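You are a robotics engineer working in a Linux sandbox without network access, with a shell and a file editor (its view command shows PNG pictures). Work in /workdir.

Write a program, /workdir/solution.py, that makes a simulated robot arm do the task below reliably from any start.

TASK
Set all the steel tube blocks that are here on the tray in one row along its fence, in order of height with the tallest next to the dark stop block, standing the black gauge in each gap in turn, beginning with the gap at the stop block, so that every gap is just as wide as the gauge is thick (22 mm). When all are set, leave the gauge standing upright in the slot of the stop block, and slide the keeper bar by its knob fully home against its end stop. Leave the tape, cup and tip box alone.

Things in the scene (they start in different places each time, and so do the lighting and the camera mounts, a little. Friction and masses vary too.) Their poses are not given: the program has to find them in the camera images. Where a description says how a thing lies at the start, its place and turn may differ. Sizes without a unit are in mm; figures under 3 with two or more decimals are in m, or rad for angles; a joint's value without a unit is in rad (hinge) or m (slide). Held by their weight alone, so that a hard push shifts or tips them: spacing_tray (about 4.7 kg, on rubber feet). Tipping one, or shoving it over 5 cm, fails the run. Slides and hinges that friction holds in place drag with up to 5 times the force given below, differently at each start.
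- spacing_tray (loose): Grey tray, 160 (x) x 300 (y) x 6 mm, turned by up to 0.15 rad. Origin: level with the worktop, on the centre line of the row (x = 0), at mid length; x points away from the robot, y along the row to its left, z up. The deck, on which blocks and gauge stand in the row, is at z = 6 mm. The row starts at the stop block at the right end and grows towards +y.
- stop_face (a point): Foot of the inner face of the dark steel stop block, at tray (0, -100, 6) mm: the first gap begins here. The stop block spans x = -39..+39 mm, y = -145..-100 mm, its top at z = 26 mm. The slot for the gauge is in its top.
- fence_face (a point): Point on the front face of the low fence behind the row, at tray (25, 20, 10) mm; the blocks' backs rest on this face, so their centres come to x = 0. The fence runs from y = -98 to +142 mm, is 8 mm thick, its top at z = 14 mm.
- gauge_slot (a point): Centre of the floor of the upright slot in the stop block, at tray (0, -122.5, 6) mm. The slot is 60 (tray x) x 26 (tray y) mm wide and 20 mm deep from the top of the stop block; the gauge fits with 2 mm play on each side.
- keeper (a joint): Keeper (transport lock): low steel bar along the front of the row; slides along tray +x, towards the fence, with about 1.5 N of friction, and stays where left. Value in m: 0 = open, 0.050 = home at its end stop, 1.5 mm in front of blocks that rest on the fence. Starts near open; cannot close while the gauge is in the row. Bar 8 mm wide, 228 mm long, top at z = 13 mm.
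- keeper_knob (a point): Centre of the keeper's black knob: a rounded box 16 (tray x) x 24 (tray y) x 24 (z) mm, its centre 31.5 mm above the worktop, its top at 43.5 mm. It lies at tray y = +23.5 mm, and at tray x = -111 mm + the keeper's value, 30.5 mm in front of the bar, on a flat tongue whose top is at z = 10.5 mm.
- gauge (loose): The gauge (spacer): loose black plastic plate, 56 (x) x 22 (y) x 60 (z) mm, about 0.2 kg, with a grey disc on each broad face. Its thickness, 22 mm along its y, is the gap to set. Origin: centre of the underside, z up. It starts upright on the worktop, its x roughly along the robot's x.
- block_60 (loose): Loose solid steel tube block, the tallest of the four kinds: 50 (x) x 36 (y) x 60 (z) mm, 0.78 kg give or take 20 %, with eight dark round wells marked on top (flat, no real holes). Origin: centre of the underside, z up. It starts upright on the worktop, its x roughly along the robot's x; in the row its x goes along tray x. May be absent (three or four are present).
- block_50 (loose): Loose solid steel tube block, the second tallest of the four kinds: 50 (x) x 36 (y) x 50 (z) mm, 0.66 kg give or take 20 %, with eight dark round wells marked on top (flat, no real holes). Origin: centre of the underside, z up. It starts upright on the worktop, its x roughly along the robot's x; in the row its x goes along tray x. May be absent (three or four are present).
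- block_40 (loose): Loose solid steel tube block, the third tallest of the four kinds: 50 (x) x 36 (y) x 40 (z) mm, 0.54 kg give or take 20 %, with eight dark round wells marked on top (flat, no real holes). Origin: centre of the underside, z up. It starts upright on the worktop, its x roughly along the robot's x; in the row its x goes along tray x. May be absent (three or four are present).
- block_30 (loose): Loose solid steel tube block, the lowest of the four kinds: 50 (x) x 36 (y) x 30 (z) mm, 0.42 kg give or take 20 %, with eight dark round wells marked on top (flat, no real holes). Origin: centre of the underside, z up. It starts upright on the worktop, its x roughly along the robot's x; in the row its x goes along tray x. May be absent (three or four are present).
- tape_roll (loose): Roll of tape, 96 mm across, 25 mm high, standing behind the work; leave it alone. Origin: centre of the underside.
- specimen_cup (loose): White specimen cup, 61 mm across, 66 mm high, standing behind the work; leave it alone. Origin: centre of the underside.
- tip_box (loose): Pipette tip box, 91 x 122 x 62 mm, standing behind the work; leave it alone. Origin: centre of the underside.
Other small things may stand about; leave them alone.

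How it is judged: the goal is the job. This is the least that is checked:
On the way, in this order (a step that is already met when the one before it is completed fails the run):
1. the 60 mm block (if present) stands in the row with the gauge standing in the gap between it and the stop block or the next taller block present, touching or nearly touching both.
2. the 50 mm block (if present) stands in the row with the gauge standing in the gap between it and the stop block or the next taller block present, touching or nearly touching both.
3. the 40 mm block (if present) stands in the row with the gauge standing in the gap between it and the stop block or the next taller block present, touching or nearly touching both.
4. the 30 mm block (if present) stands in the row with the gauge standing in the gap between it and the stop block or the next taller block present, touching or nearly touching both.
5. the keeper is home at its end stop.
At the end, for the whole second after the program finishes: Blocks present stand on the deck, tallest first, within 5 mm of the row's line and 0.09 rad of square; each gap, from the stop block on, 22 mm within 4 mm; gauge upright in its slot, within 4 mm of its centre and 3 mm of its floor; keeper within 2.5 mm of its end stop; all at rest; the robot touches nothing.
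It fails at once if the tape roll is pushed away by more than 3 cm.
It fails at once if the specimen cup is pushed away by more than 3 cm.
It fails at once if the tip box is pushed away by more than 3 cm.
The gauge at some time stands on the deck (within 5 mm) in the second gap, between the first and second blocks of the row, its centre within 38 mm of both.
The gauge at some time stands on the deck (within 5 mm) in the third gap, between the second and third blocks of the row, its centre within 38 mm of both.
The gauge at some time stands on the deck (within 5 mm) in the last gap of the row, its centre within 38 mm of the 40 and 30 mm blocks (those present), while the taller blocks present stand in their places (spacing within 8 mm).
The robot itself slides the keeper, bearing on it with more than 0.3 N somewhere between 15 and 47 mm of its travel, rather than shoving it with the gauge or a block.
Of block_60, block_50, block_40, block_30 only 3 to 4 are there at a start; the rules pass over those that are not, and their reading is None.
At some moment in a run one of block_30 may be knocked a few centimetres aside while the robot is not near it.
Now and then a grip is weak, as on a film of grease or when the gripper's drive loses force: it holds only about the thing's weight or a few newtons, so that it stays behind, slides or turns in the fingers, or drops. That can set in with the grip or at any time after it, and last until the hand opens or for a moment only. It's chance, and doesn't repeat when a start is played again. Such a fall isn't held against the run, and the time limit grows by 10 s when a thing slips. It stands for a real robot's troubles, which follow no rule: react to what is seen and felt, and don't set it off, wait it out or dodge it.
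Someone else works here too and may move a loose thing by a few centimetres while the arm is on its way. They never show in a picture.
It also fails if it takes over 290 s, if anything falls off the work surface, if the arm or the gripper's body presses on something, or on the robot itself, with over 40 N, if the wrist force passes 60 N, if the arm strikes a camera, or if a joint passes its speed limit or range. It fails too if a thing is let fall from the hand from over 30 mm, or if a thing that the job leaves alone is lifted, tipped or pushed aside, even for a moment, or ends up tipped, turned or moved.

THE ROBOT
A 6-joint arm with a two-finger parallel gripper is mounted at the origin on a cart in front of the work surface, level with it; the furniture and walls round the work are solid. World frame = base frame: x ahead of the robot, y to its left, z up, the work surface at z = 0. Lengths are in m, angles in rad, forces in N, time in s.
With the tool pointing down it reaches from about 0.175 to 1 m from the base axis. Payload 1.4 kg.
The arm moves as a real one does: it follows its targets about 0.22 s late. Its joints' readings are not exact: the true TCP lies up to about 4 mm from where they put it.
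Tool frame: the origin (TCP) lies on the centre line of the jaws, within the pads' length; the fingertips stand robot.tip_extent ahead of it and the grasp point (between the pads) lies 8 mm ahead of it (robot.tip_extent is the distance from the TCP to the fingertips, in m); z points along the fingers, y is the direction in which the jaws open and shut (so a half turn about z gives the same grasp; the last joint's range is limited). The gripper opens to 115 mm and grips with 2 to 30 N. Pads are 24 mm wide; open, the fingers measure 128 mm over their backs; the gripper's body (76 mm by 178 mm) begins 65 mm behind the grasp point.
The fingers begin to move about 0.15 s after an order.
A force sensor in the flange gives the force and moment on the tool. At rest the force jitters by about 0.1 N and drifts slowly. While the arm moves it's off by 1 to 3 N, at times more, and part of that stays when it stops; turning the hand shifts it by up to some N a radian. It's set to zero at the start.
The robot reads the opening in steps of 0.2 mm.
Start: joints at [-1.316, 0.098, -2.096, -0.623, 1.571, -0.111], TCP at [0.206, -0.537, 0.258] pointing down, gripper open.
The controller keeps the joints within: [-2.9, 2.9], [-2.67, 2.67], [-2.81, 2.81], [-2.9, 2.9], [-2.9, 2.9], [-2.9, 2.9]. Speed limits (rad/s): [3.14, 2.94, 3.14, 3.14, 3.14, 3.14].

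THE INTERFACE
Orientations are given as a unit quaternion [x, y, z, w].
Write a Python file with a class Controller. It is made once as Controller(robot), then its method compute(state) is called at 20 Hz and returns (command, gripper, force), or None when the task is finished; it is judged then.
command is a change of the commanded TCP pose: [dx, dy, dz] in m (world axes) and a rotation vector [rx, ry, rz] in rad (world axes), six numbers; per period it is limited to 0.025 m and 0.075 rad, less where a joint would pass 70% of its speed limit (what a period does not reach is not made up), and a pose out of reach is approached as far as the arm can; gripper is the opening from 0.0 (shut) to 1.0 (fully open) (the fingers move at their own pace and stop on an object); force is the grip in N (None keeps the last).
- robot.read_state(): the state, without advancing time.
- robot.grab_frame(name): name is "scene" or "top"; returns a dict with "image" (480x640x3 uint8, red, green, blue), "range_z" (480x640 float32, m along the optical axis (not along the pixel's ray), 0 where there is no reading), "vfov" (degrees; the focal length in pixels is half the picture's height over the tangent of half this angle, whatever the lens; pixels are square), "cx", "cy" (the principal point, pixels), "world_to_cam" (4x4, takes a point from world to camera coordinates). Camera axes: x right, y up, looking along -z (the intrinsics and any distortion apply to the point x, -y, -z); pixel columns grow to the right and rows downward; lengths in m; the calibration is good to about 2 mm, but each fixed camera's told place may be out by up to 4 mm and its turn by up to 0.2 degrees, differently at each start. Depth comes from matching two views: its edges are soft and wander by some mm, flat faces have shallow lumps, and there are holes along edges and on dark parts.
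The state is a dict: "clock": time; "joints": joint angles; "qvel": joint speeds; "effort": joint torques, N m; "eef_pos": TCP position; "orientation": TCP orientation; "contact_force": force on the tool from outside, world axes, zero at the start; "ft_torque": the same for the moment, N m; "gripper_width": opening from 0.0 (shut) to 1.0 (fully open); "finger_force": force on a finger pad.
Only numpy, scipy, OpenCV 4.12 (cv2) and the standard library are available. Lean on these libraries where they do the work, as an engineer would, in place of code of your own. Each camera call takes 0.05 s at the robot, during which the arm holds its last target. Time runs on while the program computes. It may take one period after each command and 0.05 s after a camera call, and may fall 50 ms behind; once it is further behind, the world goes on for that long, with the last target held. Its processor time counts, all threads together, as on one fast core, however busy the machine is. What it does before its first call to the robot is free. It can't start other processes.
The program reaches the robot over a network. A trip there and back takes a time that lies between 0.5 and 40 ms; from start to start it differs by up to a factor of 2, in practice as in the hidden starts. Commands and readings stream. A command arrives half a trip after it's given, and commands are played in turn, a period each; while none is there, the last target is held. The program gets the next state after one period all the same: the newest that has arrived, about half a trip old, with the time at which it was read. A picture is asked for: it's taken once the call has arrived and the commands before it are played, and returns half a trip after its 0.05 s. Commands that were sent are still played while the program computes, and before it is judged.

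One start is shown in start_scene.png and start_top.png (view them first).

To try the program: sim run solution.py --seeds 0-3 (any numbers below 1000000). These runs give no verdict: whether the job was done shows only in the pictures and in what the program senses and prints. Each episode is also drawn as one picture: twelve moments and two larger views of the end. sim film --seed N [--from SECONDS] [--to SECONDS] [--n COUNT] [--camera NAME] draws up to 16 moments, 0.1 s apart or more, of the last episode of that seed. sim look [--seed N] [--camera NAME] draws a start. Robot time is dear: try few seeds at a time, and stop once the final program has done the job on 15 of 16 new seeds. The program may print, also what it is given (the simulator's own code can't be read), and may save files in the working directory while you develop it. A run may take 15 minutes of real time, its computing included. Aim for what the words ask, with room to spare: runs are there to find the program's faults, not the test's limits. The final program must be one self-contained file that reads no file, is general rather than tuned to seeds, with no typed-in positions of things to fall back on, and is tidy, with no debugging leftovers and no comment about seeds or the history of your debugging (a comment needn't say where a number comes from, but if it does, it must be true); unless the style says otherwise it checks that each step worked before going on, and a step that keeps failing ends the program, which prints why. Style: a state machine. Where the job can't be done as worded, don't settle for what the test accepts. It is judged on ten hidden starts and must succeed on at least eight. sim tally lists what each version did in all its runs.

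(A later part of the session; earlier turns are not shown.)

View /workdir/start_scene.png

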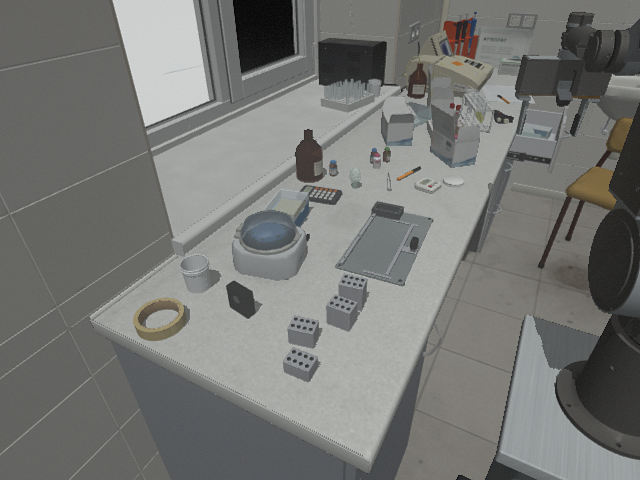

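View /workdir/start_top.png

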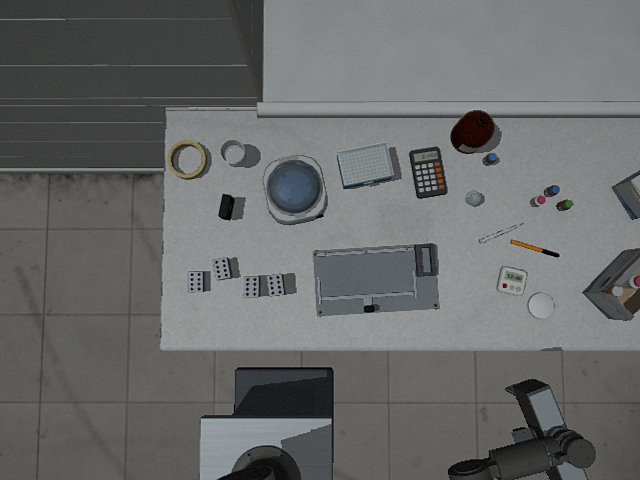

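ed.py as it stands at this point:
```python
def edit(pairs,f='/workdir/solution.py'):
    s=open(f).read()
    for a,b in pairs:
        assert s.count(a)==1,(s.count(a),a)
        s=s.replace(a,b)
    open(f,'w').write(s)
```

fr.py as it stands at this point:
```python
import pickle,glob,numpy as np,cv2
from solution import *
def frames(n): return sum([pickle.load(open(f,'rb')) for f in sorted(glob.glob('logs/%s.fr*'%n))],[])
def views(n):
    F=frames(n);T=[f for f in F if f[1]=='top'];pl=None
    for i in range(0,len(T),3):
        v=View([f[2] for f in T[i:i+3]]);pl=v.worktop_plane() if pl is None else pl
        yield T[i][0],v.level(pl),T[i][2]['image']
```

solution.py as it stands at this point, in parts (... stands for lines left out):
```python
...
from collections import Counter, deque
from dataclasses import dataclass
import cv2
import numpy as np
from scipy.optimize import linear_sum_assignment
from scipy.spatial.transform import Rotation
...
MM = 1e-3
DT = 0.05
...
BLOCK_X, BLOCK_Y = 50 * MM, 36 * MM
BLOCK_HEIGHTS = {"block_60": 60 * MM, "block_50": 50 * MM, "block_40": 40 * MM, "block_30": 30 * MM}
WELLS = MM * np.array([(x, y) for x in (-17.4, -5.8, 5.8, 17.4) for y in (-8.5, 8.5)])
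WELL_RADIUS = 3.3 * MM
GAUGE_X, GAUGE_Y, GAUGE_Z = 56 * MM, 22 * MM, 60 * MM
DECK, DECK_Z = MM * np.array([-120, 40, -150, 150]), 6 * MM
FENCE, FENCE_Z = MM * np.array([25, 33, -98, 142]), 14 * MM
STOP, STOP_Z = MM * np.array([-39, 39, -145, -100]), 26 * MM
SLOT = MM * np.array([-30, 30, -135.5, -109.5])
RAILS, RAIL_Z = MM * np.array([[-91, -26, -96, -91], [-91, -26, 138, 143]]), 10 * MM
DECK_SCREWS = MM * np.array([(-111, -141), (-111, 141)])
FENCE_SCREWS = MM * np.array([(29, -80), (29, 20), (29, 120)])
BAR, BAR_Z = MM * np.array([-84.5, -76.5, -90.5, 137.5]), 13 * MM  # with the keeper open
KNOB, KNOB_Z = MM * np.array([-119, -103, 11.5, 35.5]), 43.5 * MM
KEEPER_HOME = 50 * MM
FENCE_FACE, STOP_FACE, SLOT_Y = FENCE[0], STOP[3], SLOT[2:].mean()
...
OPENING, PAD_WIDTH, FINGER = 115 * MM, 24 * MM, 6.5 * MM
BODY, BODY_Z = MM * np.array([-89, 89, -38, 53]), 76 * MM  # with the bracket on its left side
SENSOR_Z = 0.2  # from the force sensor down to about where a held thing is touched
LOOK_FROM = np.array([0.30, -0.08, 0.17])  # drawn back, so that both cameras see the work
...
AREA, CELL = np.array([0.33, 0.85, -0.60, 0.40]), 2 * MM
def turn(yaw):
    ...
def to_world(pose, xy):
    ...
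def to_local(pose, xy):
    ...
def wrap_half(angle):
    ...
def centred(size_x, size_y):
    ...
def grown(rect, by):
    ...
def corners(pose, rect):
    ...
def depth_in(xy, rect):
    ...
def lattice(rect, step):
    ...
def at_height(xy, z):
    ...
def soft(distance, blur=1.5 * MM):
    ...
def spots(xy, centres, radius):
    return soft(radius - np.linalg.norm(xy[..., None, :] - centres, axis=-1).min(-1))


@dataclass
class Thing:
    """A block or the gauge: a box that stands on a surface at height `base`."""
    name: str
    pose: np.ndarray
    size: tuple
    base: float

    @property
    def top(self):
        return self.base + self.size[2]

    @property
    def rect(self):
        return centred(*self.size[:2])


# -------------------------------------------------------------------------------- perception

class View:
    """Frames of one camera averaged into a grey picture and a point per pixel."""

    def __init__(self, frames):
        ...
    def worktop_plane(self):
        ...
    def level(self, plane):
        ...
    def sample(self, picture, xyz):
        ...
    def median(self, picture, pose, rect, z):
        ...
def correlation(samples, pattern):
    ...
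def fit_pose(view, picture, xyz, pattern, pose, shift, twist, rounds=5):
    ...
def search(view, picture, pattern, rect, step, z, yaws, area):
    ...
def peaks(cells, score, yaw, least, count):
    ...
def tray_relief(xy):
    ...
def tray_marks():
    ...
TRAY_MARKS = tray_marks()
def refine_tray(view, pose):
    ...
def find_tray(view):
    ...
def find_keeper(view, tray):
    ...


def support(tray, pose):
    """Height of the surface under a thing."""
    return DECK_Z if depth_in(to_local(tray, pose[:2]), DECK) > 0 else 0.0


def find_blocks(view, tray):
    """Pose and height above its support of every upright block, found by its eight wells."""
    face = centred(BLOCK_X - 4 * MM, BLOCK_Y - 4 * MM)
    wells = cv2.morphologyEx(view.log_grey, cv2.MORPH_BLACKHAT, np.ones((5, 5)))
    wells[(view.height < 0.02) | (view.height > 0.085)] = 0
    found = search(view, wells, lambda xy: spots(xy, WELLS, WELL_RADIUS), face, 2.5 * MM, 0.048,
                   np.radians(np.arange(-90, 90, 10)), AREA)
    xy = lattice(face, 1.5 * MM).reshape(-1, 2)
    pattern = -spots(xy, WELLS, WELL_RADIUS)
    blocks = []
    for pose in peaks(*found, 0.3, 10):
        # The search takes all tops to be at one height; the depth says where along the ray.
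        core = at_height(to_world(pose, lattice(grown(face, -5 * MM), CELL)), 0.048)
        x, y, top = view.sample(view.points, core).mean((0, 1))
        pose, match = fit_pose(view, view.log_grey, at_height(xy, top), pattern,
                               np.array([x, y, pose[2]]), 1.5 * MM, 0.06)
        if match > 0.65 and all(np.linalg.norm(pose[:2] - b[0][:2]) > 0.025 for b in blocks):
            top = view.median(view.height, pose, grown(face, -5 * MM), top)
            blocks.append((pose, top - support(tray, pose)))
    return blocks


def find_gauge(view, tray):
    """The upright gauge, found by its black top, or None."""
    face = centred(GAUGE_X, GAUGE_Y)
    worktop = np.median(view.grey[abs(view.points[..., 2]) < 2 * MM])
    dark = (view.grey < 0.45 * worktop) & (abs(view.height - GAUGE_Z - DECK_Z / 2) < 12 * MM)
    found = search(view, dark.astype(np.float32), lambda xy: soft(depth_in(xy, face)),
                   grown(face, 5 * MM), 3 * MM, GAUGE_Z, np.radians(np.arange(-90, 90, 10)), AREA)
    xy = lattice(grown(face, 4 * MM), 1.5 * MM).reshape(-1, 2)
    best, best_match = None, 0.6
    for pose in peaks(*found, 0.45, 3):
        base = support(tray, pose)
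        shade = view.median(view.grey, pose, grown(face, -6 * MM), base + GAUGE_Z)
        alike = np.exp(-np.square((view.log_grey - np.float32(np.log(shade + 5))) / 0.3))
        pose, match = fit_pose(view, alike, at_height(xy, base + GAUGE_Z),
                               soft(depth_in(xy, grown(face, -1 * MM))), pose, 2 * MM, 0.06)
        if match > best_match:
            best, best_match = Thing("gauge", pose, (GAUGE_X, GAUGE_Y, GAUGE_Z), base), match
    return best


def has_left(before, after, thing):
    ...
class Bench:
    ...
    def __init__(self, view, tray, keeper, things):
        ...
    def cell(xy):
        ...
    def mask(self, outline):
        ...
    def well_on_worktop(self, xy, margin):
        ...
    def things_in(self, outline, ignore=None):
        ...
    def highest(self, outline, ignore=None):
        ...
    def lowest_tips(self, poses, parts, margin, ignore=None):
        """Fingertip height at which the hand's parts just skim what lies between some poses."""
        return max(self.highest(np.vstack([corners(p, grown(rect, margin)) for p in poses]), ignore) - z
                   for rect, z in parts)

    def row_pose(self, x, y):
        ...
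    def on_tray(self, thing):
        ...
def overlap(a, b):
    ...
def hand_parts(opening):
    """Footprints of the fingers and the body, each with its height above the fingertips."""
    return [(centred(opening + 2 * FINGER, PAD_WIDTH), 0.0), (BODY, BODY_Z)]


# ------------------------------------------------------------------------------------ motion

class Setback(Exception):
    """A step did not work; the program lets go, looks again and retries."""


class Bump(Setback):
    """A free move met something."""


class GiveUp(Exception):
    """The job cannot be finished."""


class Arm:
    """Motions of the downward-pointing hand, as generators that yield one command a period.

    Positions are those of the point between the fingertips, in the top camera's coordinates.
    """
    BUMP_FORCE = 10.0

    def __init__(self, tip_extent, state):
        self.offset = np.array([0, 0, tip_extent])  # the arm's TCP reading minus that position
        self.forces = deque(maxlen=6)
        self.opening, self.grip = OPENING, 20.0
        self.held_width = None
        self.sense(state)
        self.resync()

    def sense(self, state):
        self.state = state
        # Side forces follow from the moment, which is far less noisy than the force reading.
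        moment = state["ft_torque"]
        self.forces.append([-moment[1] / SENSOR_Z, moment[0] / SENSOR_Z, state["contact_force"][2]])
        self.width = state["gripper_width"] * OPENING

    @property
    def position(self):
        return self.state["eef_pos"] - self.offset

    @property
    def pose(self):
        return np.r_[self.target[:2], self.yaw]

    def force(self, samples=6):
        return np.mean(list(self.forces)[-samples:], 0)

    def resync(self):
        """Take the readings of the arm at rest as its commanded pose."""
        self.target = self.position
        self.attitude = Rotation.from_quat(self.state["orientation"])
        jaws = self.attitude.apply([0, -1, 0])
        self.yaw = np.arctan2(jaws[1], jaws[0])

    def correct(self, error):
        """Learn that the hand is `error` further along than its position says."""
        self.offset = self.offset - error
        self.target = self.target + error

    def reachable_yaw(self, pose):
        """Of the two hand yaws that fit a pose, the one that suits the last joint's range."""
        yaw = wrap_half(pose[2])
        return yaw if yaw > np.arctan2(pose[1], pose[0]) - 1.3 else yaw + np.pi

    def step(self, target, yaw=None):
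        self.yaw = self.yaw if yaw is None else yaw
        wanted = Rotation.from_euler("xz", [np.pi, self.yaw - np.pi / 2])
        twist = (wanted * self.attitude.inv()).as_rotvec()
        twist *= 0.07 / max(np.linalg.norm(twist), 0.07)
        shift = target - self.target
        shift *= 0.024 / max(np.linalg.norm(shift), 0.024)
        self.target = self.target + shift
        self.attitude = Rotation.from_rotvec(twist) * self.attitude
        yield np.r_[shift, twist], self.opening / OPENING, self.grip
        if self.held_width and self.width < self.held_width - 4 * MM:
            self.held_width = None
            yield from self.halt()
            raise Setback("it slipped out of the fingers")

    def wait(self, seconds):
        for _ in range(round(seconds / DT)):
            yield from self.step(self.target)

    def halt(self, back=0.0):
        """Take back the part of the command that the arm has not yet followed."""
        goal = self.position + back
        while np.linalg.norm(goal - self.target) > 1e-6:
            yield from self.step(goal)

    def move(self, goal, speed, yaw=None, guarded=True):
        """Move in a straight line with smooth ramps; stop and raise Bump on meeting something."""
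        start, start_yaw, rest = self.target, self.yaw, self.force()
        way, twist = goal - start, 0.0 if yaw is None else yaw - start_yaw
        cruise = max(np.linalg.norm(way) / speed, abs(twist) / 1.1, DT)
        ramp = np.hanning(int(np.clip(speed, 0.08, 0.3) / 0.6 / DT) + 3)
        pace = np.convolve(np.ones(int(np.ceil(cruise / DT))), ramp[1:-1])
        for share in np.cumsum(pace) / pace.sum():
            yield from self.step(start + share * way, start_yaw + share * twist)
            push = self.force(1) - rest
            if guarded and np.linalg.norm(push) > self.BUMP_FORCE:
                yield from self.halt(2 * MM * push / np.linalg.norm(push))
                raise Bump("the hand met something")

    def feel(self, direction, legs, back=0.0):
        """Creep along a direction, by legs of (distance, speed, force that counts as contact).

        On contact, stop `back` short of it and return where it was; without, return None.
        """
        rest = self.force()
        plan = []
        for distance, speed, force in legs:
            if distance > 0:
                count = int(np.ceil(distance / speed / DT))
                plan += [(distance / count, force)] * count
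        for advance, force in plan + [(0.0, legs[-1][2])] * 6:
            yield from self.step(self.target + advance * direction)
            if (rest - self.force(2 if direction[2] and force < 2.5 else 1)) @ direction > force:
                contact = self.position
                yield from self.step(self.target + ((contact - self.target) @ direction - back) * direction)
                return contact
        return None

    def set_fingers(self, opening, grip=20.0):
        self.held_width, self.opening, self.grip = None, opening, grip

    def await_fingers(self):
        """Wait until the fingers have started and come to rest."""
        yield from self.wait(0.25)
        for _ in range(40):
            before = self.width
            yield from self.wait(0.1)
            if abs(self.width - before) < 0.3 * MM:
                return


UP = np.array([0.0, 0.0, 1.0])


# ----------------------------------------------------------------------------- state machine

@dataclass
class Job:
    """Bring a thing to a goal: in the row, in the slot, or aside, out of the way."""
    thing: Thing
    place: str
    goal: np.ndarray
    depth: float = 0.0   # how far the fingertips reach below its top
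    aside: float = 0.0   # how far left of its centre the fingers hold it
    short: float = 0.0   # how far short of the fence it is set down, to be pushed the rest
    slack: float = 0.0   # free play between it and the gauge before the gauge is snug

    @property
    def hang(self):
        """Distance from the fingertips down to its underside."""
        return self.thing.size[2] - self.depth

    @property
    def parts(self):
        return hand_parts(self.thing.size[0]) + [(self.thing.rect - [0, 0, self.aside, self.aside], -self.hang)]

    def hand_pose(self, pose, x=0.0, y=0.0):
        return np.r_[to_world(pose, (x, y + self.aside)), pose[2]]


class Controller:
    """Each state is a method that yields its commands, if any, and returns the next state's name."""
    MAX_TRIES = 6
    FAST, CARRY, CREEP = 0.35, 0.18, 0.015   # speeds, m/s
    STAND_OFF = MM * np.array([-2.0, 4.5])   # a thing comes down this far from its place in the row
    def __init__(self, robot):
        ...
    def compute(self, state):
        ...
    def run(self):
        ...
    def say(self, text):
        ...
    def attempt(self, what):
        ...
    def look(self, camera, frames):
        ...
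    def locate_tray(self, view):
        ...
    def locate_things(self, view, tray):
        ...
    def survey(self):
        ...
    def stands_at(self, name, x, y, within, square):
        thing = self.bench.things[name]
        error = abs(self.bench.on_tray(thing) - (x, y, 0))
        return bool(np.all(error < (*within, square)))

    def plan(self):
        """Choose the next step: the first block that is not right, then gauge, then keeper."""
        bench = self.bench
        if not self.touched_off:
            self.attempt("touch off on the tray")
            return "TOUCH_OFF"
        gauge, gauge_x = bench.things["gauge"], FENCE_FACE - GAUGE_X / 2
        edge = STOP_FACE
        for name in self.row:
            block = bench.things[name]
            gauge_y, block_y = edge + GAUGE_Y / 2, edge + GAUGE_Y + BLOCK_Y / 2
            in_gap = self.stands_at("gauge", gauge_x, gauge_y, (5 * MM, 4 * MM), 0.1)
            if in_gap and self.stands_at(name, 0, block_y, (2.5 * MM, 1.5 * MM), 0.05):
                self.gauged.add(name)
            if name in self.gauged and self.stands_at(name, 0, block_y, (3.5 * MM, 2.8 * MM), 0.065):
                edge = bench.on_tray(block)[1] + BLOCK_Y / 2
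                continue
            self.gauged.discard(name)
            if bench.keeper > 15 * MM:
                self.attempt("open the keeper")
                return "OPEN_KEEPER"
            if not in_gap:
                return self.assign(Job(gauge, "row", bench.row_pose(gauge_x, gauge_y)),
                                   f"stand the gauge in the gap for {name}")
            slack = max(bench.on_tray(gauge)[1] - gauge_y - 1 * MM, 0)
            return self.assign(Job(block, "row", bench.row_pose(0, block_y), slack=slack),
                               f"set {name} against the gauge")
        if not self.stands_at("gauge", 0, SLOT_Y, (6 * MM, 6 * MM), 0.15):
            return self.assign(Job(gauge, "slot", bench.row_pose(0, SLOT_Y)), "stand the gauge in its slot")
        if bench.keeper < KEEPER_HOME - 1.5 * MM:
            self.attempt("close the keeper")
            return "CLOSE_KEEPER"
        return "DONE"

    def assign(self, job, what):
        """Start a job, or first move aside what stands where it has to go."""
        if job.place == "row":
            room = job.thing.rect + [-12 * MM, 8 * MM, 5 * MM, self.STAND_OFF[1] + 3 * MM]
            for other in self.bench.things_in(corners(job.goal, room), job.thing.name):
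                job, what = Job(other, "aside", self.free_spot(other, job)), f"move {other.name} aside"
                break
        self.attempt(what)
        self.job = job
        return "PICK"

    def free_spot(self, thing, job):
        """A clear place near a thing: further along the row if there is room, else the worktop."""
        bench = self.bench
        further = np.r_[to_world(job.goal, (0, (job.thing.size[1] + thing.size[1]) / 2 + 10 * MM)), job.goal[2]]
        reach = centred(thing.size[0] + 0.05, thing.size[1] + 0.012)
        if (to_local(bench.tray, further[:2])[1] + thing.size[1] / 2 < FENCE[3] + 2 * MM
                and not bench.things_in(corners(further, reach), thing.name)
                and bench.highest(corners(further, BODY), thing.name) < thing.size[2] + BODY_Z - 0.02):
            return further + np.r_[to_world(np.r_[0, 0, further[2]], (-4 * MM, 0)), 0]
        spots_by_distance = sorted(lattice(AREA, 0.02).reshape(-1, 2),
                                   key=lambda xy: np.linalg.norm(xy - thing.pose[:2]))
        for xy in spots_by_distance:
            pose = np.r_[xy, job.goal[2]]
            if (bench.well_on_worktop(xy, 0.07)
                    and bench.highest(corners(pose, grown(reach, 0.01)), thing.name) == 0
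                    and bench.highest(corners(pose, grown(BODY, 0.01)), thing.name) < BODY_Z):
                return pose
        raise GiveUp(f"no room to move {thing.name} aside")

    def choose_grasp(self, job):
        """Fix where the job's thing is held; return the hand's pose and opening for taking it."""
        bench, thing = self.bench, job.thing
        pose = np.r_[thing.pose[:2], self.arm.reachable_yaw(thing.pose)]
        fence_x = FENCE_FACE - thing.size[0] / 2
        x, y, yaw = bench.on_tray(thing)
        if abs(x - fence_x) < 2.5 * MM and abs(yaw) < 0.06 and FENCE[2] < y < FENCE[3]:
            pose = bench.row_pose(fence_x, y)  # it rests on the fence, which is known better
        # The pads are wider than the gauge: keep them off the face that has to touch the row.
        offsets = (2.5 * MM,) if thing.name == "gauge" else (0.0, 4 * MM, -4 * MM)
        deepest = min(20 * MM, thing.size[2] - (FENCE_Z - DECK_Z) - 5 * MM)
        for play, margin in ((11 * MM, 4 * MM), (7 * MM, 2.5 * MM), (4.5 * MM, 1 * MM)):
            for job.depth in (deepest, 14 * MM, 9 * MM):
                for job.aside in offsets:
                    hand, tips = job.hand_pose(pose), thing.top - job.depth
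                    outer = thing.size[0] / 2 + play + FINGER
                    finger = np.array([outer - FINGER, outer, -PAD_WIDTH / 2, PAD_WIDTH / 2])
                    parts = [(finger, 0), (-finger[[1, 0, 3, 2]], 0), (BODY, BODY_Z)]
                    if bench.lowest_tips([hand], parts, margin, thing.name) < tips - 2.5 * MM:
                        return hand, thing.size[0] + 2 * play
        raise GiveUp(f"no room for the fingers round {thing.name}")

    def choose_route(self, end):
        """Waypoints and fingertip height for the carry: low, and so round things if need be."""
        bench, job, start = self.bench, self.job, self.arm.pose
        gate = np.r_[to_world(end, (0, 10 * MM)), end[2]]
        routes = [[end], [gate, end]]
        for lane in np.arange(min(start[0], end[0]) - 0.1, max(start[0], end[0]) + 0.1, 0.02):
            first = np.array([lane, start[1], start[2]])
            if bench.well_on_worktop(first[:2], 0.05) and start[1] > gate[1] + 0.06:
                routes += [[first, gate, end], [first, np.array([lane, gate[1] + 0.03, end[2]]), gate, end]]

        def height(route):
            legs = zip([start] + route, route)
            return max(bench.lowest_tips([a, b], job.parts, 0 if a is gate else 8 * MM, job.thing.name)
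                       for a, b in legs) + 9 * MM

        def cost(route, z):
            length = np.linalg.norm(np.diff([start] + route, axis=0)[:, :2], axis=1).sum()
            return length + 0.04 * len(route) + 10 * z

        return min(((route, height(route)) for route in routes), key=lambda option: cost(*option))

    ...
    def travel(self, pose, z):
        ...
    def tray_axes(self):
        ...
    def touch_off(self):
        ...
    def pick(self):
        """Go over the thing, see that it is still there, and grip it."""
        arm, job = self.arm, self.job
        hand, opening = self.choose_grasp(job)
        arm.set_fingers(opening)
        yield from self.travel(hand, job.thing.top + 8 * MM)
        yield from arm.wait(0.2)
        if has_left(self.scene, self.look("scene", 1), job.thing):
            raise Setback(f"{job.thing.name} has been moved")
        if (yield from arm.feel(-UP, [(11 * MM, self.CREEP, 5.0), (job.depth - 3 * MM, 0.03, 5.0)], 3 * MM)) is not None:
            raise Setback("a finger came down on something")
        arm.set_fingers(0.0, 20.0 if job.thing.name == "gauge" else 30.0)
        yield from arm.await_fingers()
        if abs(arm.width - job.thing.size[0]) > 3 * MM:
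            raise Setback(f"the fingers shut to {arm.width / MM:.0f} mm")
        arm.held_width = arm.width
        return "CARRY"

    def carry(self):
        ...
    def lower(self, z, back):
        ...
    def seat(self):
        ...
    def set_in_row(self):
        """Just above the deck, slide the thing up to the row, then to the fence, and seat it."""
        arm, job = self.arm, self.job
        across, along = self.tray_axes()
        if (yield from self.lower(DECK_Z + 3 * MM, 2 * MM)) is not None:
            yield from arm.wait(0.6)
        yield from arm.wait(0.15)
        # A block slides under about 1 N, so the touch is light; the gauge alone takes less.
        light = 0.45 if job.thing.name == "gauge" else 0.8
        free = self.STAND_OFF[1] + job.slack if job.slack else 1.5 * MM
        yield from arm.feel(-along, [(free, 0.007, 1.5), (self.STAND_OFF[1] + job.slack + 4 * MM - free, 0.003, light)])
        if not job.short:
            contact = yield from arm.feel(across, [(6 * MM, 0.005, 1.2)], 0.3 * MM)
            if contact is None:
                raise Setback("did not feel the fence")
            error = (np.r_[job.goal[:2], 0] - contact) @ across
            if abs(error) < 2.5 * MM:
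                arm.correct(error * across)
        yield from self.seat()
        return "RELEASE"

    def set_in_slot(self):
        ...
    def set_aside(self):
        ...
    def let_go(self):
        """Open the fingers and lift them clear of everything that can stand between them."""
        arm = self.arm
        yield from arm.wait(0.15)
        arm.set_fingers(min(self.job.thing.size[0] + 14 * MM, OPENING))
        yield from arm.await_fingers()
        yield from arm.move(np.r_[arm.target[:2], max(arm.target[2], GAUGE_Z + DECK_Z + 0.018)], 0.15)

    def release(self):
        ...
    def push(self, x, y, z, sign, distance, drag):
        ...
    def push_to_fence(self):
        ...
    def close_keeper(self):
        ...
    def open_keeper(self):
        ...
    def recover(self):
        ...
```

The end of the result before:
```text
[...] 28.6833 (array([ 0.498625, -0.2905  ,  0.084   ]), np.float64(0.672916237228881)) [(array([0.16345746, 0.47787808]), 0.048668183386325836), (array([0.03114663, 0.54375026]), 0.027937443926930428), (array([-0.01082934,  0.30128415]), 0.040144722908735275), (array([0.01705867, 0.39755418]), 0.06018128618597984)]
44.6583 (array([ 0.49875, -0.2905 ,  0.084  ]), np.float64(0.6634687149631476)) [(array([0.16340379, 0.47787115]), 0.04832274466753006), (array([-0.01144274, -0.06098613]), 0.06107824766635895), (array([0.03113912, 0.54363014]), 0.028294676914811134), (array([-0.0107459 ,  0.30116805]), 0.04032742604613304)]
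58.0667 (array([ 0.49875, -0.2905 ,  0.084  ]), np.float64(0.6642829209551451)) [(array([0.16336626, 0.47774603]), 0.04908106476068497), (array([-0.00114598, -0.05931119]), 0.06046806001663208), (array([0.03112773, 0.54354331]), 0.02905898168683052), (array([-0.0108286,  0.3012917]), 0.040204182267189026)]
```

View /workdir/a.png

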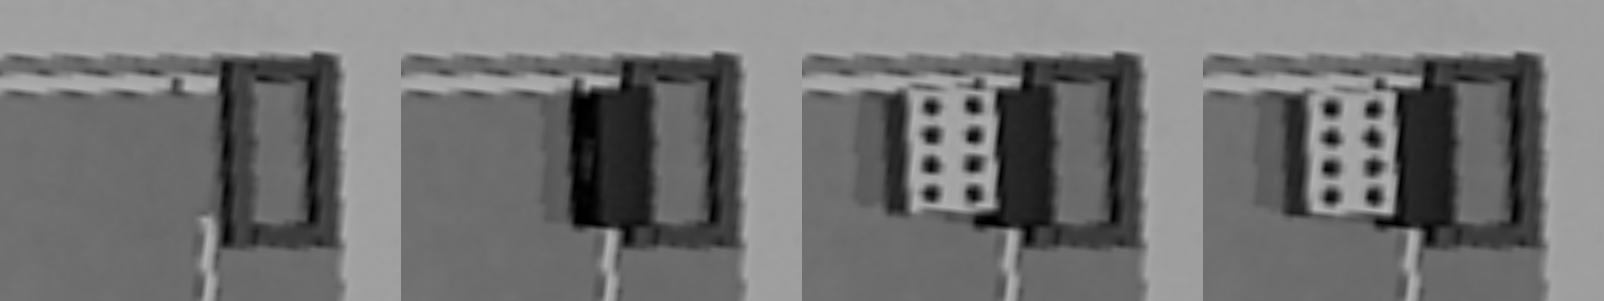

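```bash
cd /workdir; python3 - <<'E'
from ed import edit
edit([
# blocks: alternative alignments
("""    blocks = []
    for pose in peaks(*found, 0.3, 10):
        # The search takes all tops to be at one height; the depth says where along the ray.
        core = at_height(to_world(pose, lattice(grown(face, -5 * MM), CELL)), 0.048)
        x, y, top = view.sample(view.points, core).mean((0, 1))
        pose, match = fit_pose(view, view.log_grey, at_height(xy, top), pattern,
                               np.array([x, y, pose[2]]), 1.5 * MM, 0.06)
        if match > 0.65 and all(np.linalg.norm(pose[:2] - b[0][:2]) > 0.025 for b in blocks):
            top = view.median(view.height, pose, grown(face, -5 * MM), top)
            blocks.append((pose, top - support(tray, pose)))
    return blocks
""","""    core = grown(face, -5 * MM)
    pitch_x, pitch_y = WELLS[3] - WELLS[0]
    fits = []
    for peak in peaks(*found, 0.3, 10):
        # The wells repeat, so the search can be out by one row of them.
        for shift in ((0, 0), (pitch_x, 0), (-pitch_x, 0), (0, pitch_y), (0, -pitch_y)):
            pose, top = on_surface(view, np.r_[to_world(peak, shift), peak[2]], core, 0.048)
            pose, match = fit_pose(view, view.log_grey, at_height(xy, top), pattern, pose, 1.5 * MM, 0.06, 2)
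            fits.append((match, top, pose))
    blocks = []
    for match, top, pose in sorted(fits, key=lambda fit: -fit[0]):
        if match > 0.6 and all(np.linalg.norm(pose[:2] - other[:2]) > 0.03 for other, _ in blocks):
            top = view.median(view.height, pose, core, top)
            pose, match = fit_pose(view, view.log_grey, at_height(xy, top), pattern, pose, 1 * MM, 0.03, 4)
            if match > 0.65:
                blocks.append((pose, top - support(tray, pose)))
    return blocks
"""),
("""def find_blocks(view, tray):
""","""def on_surface(view, pose, rect, z):
    \"\"\"Slide a face found at an assumed height along the camera's ray to where the depth puts it.\"\"\"
    seen = view.sample(view.points, at_height(to_world(pose, lattice(rect, CELL)), z))
    top = np.median(seen[..., 2])
    eye = np.linalg.inv(view.to_cam)[:3, 3]
    return np.r_[eye[:2] + (pose[:2] - eye[:2]) * (eye[2] - top) / (eye[2] - z), pose[2]], top


def find_blocks(view, tray):
"""),
("""    dark = (view.grey < 0.45 * worktop) & (abs(view.height - GAUGE_Z - DECK_Z / 2) < 12 * MM)
""","""    dark = (view.grey < 0.45 * worktop) & (view.height > GAUGE_Z - 10 * MM) & (view.height < 0.14)
"""),
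("""        base = support(tray, pose)
        shade = view.median(view.grey, pose, grown(face, -6 * MM), base + GAUGE_Z)
""","""        pose, top = on_surface(view, pose, core, GAUGE_Z)
        base = support(tray, pose)
        if top - GAUGE_Z > base + 6 * MM:
            base = top - GAUGE_Z  # it stands on top of something
        shade = view.median(view.grey, pose, core, base + GAUGE_Z)
"""),
("""    best, best_match = None, 0.6
""","""    core = grown(face, -6 * MM)
    best, best_match = None, 0.6
"""),
("""        return max(self.highest(np.vstack([corners(p, grown(rect, margin)) for p in poses]), ignore) - z
""","""        poses = np.linspace(poses[0], poses[-1], 5)
        return max(self.highest(np.vstack([corners(p, grown(rect, margin)) for p in poses]), ignore) - z
"""),
("lies between some poses","lies between two poses"),
("""            yield from self.halt()
            raise Setback("it slipped""","""            yield from self.halt(UP * max(self.target[2] - self.position[2], 0))
            raise Setback("it slipped"""),
("""    @property
    def rect(self):
        return centred(*self.size[:2])
""","""    @property
    def rect(self):
        return centred(*self.size[:2])

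    def crosswise(self):
        \"\"\"The same box described with its x and y exchanged.\"\"\"
        pose = np.r_[self.pose[:2], wrap_half(self.pose[2]) + np.pi / 2]
        return Thing(self.name, pose, (self.size[1], self.size[0], self.size[2]), self.base)
"""),
("""        return bool(np.all(error < (*within, square)))""","""        return thing.base == DECK_Z and bool(np.all(error < (*within, square)))"""),
("""        gauge, gauge_x = bench""","""        low = bench.things.get("block_30")
        if low and low.base == 0 and not bench.well_on_worktop(low.pose[:2], self.EDGE_ROOM):
            return self.assign(Job(low, "aside"), "move block_30 in from the edge")
        gauge, gauge_x = bench"""),
("""    STAND_OFF =""","""    EDGE_ROOM = 0.07   # block_30 may be knocked, which must not send it over the worktop's edge
    STAND_OFF ="""),
("""    goal: np.ndarray
""","""    goal: np.ndarray = None
    hand: np.ndarray = None   # the hand's pose for taking it
    opening: float = 0.0
"""),
("""        return "PICK"

    def free_spot""","""        return "PICK"

    def XXfree_spot"""),
("""        hand, opening = self.choose_grasp(job)
        arm.set_fingers(opening)
        yield from self.travel(hand,""","""        arm.set_fingers(job.opening)
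        yield from self.travel(job.hand,"""),
("""        yield from arm.wait(0.15)
        arm.set_fingers(min(self""","""        yield from arm.wait(0.25)
        arm.set_fingers(min(self"""),
])
s=open('solution.py').read()
a=s.index("    def assign(self");b=s.index("    def choose_route")
s=s[:a]+'''    def assign(self, job, what):
        """Start a job, or first move aside what is in its way or cannot be gripped where it is."""
        bench = self.bench
        if job.place == "row":
            room = job.thing.rect + [-12 * MM, 8 * MM, 5 * MM, self.STAND_OFF[1] + 3 * MM]
            in_the_way = bench.things_in(corners(job.goal, room), job.thing.name)
            if in_the_way:
                other = in_the_way[0]
                job, what = Job(other, "aside", self.spot_in_row(other, job)), f"move {other.name} aside"
        crosswise = Job(job.thing.crosswise(), "aside")
        for play, option in ((11, job), (7, job), (11, crosswise), (7, crosswise), (4, job), (4, crosswise)):
            if self.choose_grasp(option, play * MM):
                break
        else:
            raise GiveUp(f"no room for the hand round {job.thing.name}")
        if option is crosswise:
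            what = f"move {job.thing.name} into the open"
        if option.goal is None:
            option.goal = self.spot_on_worktop(option.thing, bench.tray[2] + np.pi / 2 * (option is crosswise))
        self.attempt(what)
        self.job = option
        return "PICK"

    def spot_in_row(self, thing, job):
        """A place for a thing a little beyond a job's goal, or None if there is no room there."""
        bench = self.bench
        y = to_local(bench.tray, job.goal[:2])[1] + (job.thing.size[1] + thing.size[1]) / 2 + 10 * MM
        pose = bench.row_pose(FENCE_FACE - thing.size[0] / 2 - 4 * MM, y)
        free = (y + thing.size[1] / 2 < FENCE[3] + 2 * MM
                and not bench.things_in(corners(pose, grown(thing.rect, 6 * MM)), thing.name)
                and bench.highest(corners(pose, grown(BODY, 6 * MM)), thing.name) < BODY_Z + 0.01)
        return pose if free else None

    def spot_on_worktop(self, thing, yaw):
        """The nearest place on the worktop with room for the hand all round."""
        bench = self.bench
        places = lattice(AREA, 0.015).reshape(-1, 2)
        places = places[np.argsort(np.linalg.norm(places - thing.pose[:2], axis=1))]
        for room in (0.03, 0.015):
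            for xy in places[:400]:
                square = np.r_[xy, bench.tray[2]]
                if (bench.well_on_worktop(xy, self.EDGE_ROOM + 0.015)
                        and bench.highest(corners(square, grown(centred(0.08, 0.036), room)), thing.name) == 0
                        and bench.lowest_tips([square, np.r_[xy, yaw]], [(BODY, BODY_Z)], 0.01) <= 0):
                    return np.r_[xy, yaw]
        raise GiveUp(f"no room to move {thing.name} aside")

    def choose_grasp(self, job, play):
        """Fill in a job's grasp, with some play at each finger; False if the hand has no room."""
        bench, thing = self.bench, job.thing
        pose = np.r_[thing.pose[:2], self.arm.reachable_yaw(thing.pose)]
        fence_x = FENCE_FACE - thing.size[0] / 2
        x, y, yaw = bench.on_tray(thing)
        if abs(x - fence_x) < 2.5 * MM and abs(yaw) < 0.06 and FENCE[2] < y < FENCE[3]:
            pose = bench.row_pose(fence_x, y)  # it rests on the fence, which is known better
        job.opening = thing.size[0] + 2 * play
        finger = np.array([job.opening, job.opening + 2 * FINGER, -PAD_WIDTH, PAD_WIDTH]) / 2
        parts = [(finger, 0), (-finger[[1, 0, 3, 2]], 0), (grown(BODY, 3 * MM), BODY_Z)]
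        # The pads are wider than the gauge: keep them off the face that has to touch the row.
        offsets = (2.5 * MM,) if thing.size[1] < PAD_WIDTH else (0.0, 4 * MM, -4 * MM)
        for job.depth in (min(20 * MM, thing.size[2] - (FENCE_Z - DECK_Z) - 5 * MM), 14 * MM):
            for job.aside in offsets:
                job.hand = job.hand_pose(pose)
                if bench.lowest_tips([job.hand], parts, 0.4 * play, thing.name) < thing.top - job.depth - 2.5 * MM:
                    return True
        return False

'''+s[b:]
s=s.replace('''        """Of the two hand yaws that fit a pose, the one that suits the last joint's range."""
        yaw = wrap_half(pose[2])
''','''        """Of the two hand yaws that fit a pose, one that suits the last joint's range."""
        yaw = wrap_half(pose[2] - 0.6) + 0.6
''')
open('solution.py','w').write(s)
E
cat > t5.py <<'E'
from fr import *
import time,sys
for f in sorted(glob.glob('logs/*.log')):
    n=f[5:-4];tr=None;prev=None;o=[];T=[]
    for t,v,im in views(n):
        if tr is None: tr=find_tray(v)[0]
        t0=time.process_time();B=find_blocks(v,tr);g=find_gauge(v,tr);T.append(time.process_time()-t0)
        for p,h in B:
            if abs(h-round(h,2))>.003: o.append('h%.1f'%(h*1e3))
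            l=to_local(tr,p[:2])
            if l[1]<.15 and abs(l[0])>.003:o.append('x%.1f@%d'%(l[0]*1e3,t))
        b=[p for p,h in B if h<.035]
        if b and prev is not None and b[0][1]>-.05 and np.linalg.norm(b[0][:2]-prev[:2])>.005:o.append('knock %s'%((b[0]-prev)*1e3).round())
        if b:
            if prev is None:
                be=Bench(v,tr,0,{});o.append('edge %.0f'%(1e3*be.to_edge[tuple(be.cell(b[0][:2]))]))
            prev=b[0]
        o.append(str(len(B))+('g' if g else '-'))
    print(n,' '.join(o),round(max(T),2))
E
python3 t5.py
```

```text
481_326 edge 67 3g knock [-52.  17.   4.] 3g 3g 3g 3g 3g 3g 3g 3g 0.14
498_290 edge 42 4g knock [21. 36. -4.] 4g 4g 4g 4g 4g 4g 4g h-45.2 5g 4g 4g 4g 4g 0.16
509_302 3g 3g 3g 3g 3g 3g 3g 3g 3g 0.14
517_314 edge 84 4g 4g 4g knock [-33. -35.   0.] 4g 4g 4g 4g 4g 4g 4g 4g 0.14
522_224 edge 109 3g 3g 3g 3g 3g 3g 3g 3g 3g 0.14
524_212 edge 38 3g 3g 3g 3g 2g 2g 2g 0.14
525_285 edge 78 4g 4g 4g knock [  15.  -38. -334.] 4g 4g 4g 4g 4g 4g 4g 4g 0.15
527_248 3g 3g 3g 3g 3g 3g 3g 3g 3g 0.14
536_255 edge 214 3g 3g 3g 3g 3g 3g 0.14
540_203 edge 74 4g 4g 4g knock [ 39. -26.   0.] 4g 4g 4g 4g 4g 4g 4g 4g 0.14
541_248 edge 92 3g 3g knock [-45.  -4.  -8.] 3g 3g 3g 3g 3g 3g 3g 0.13
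```

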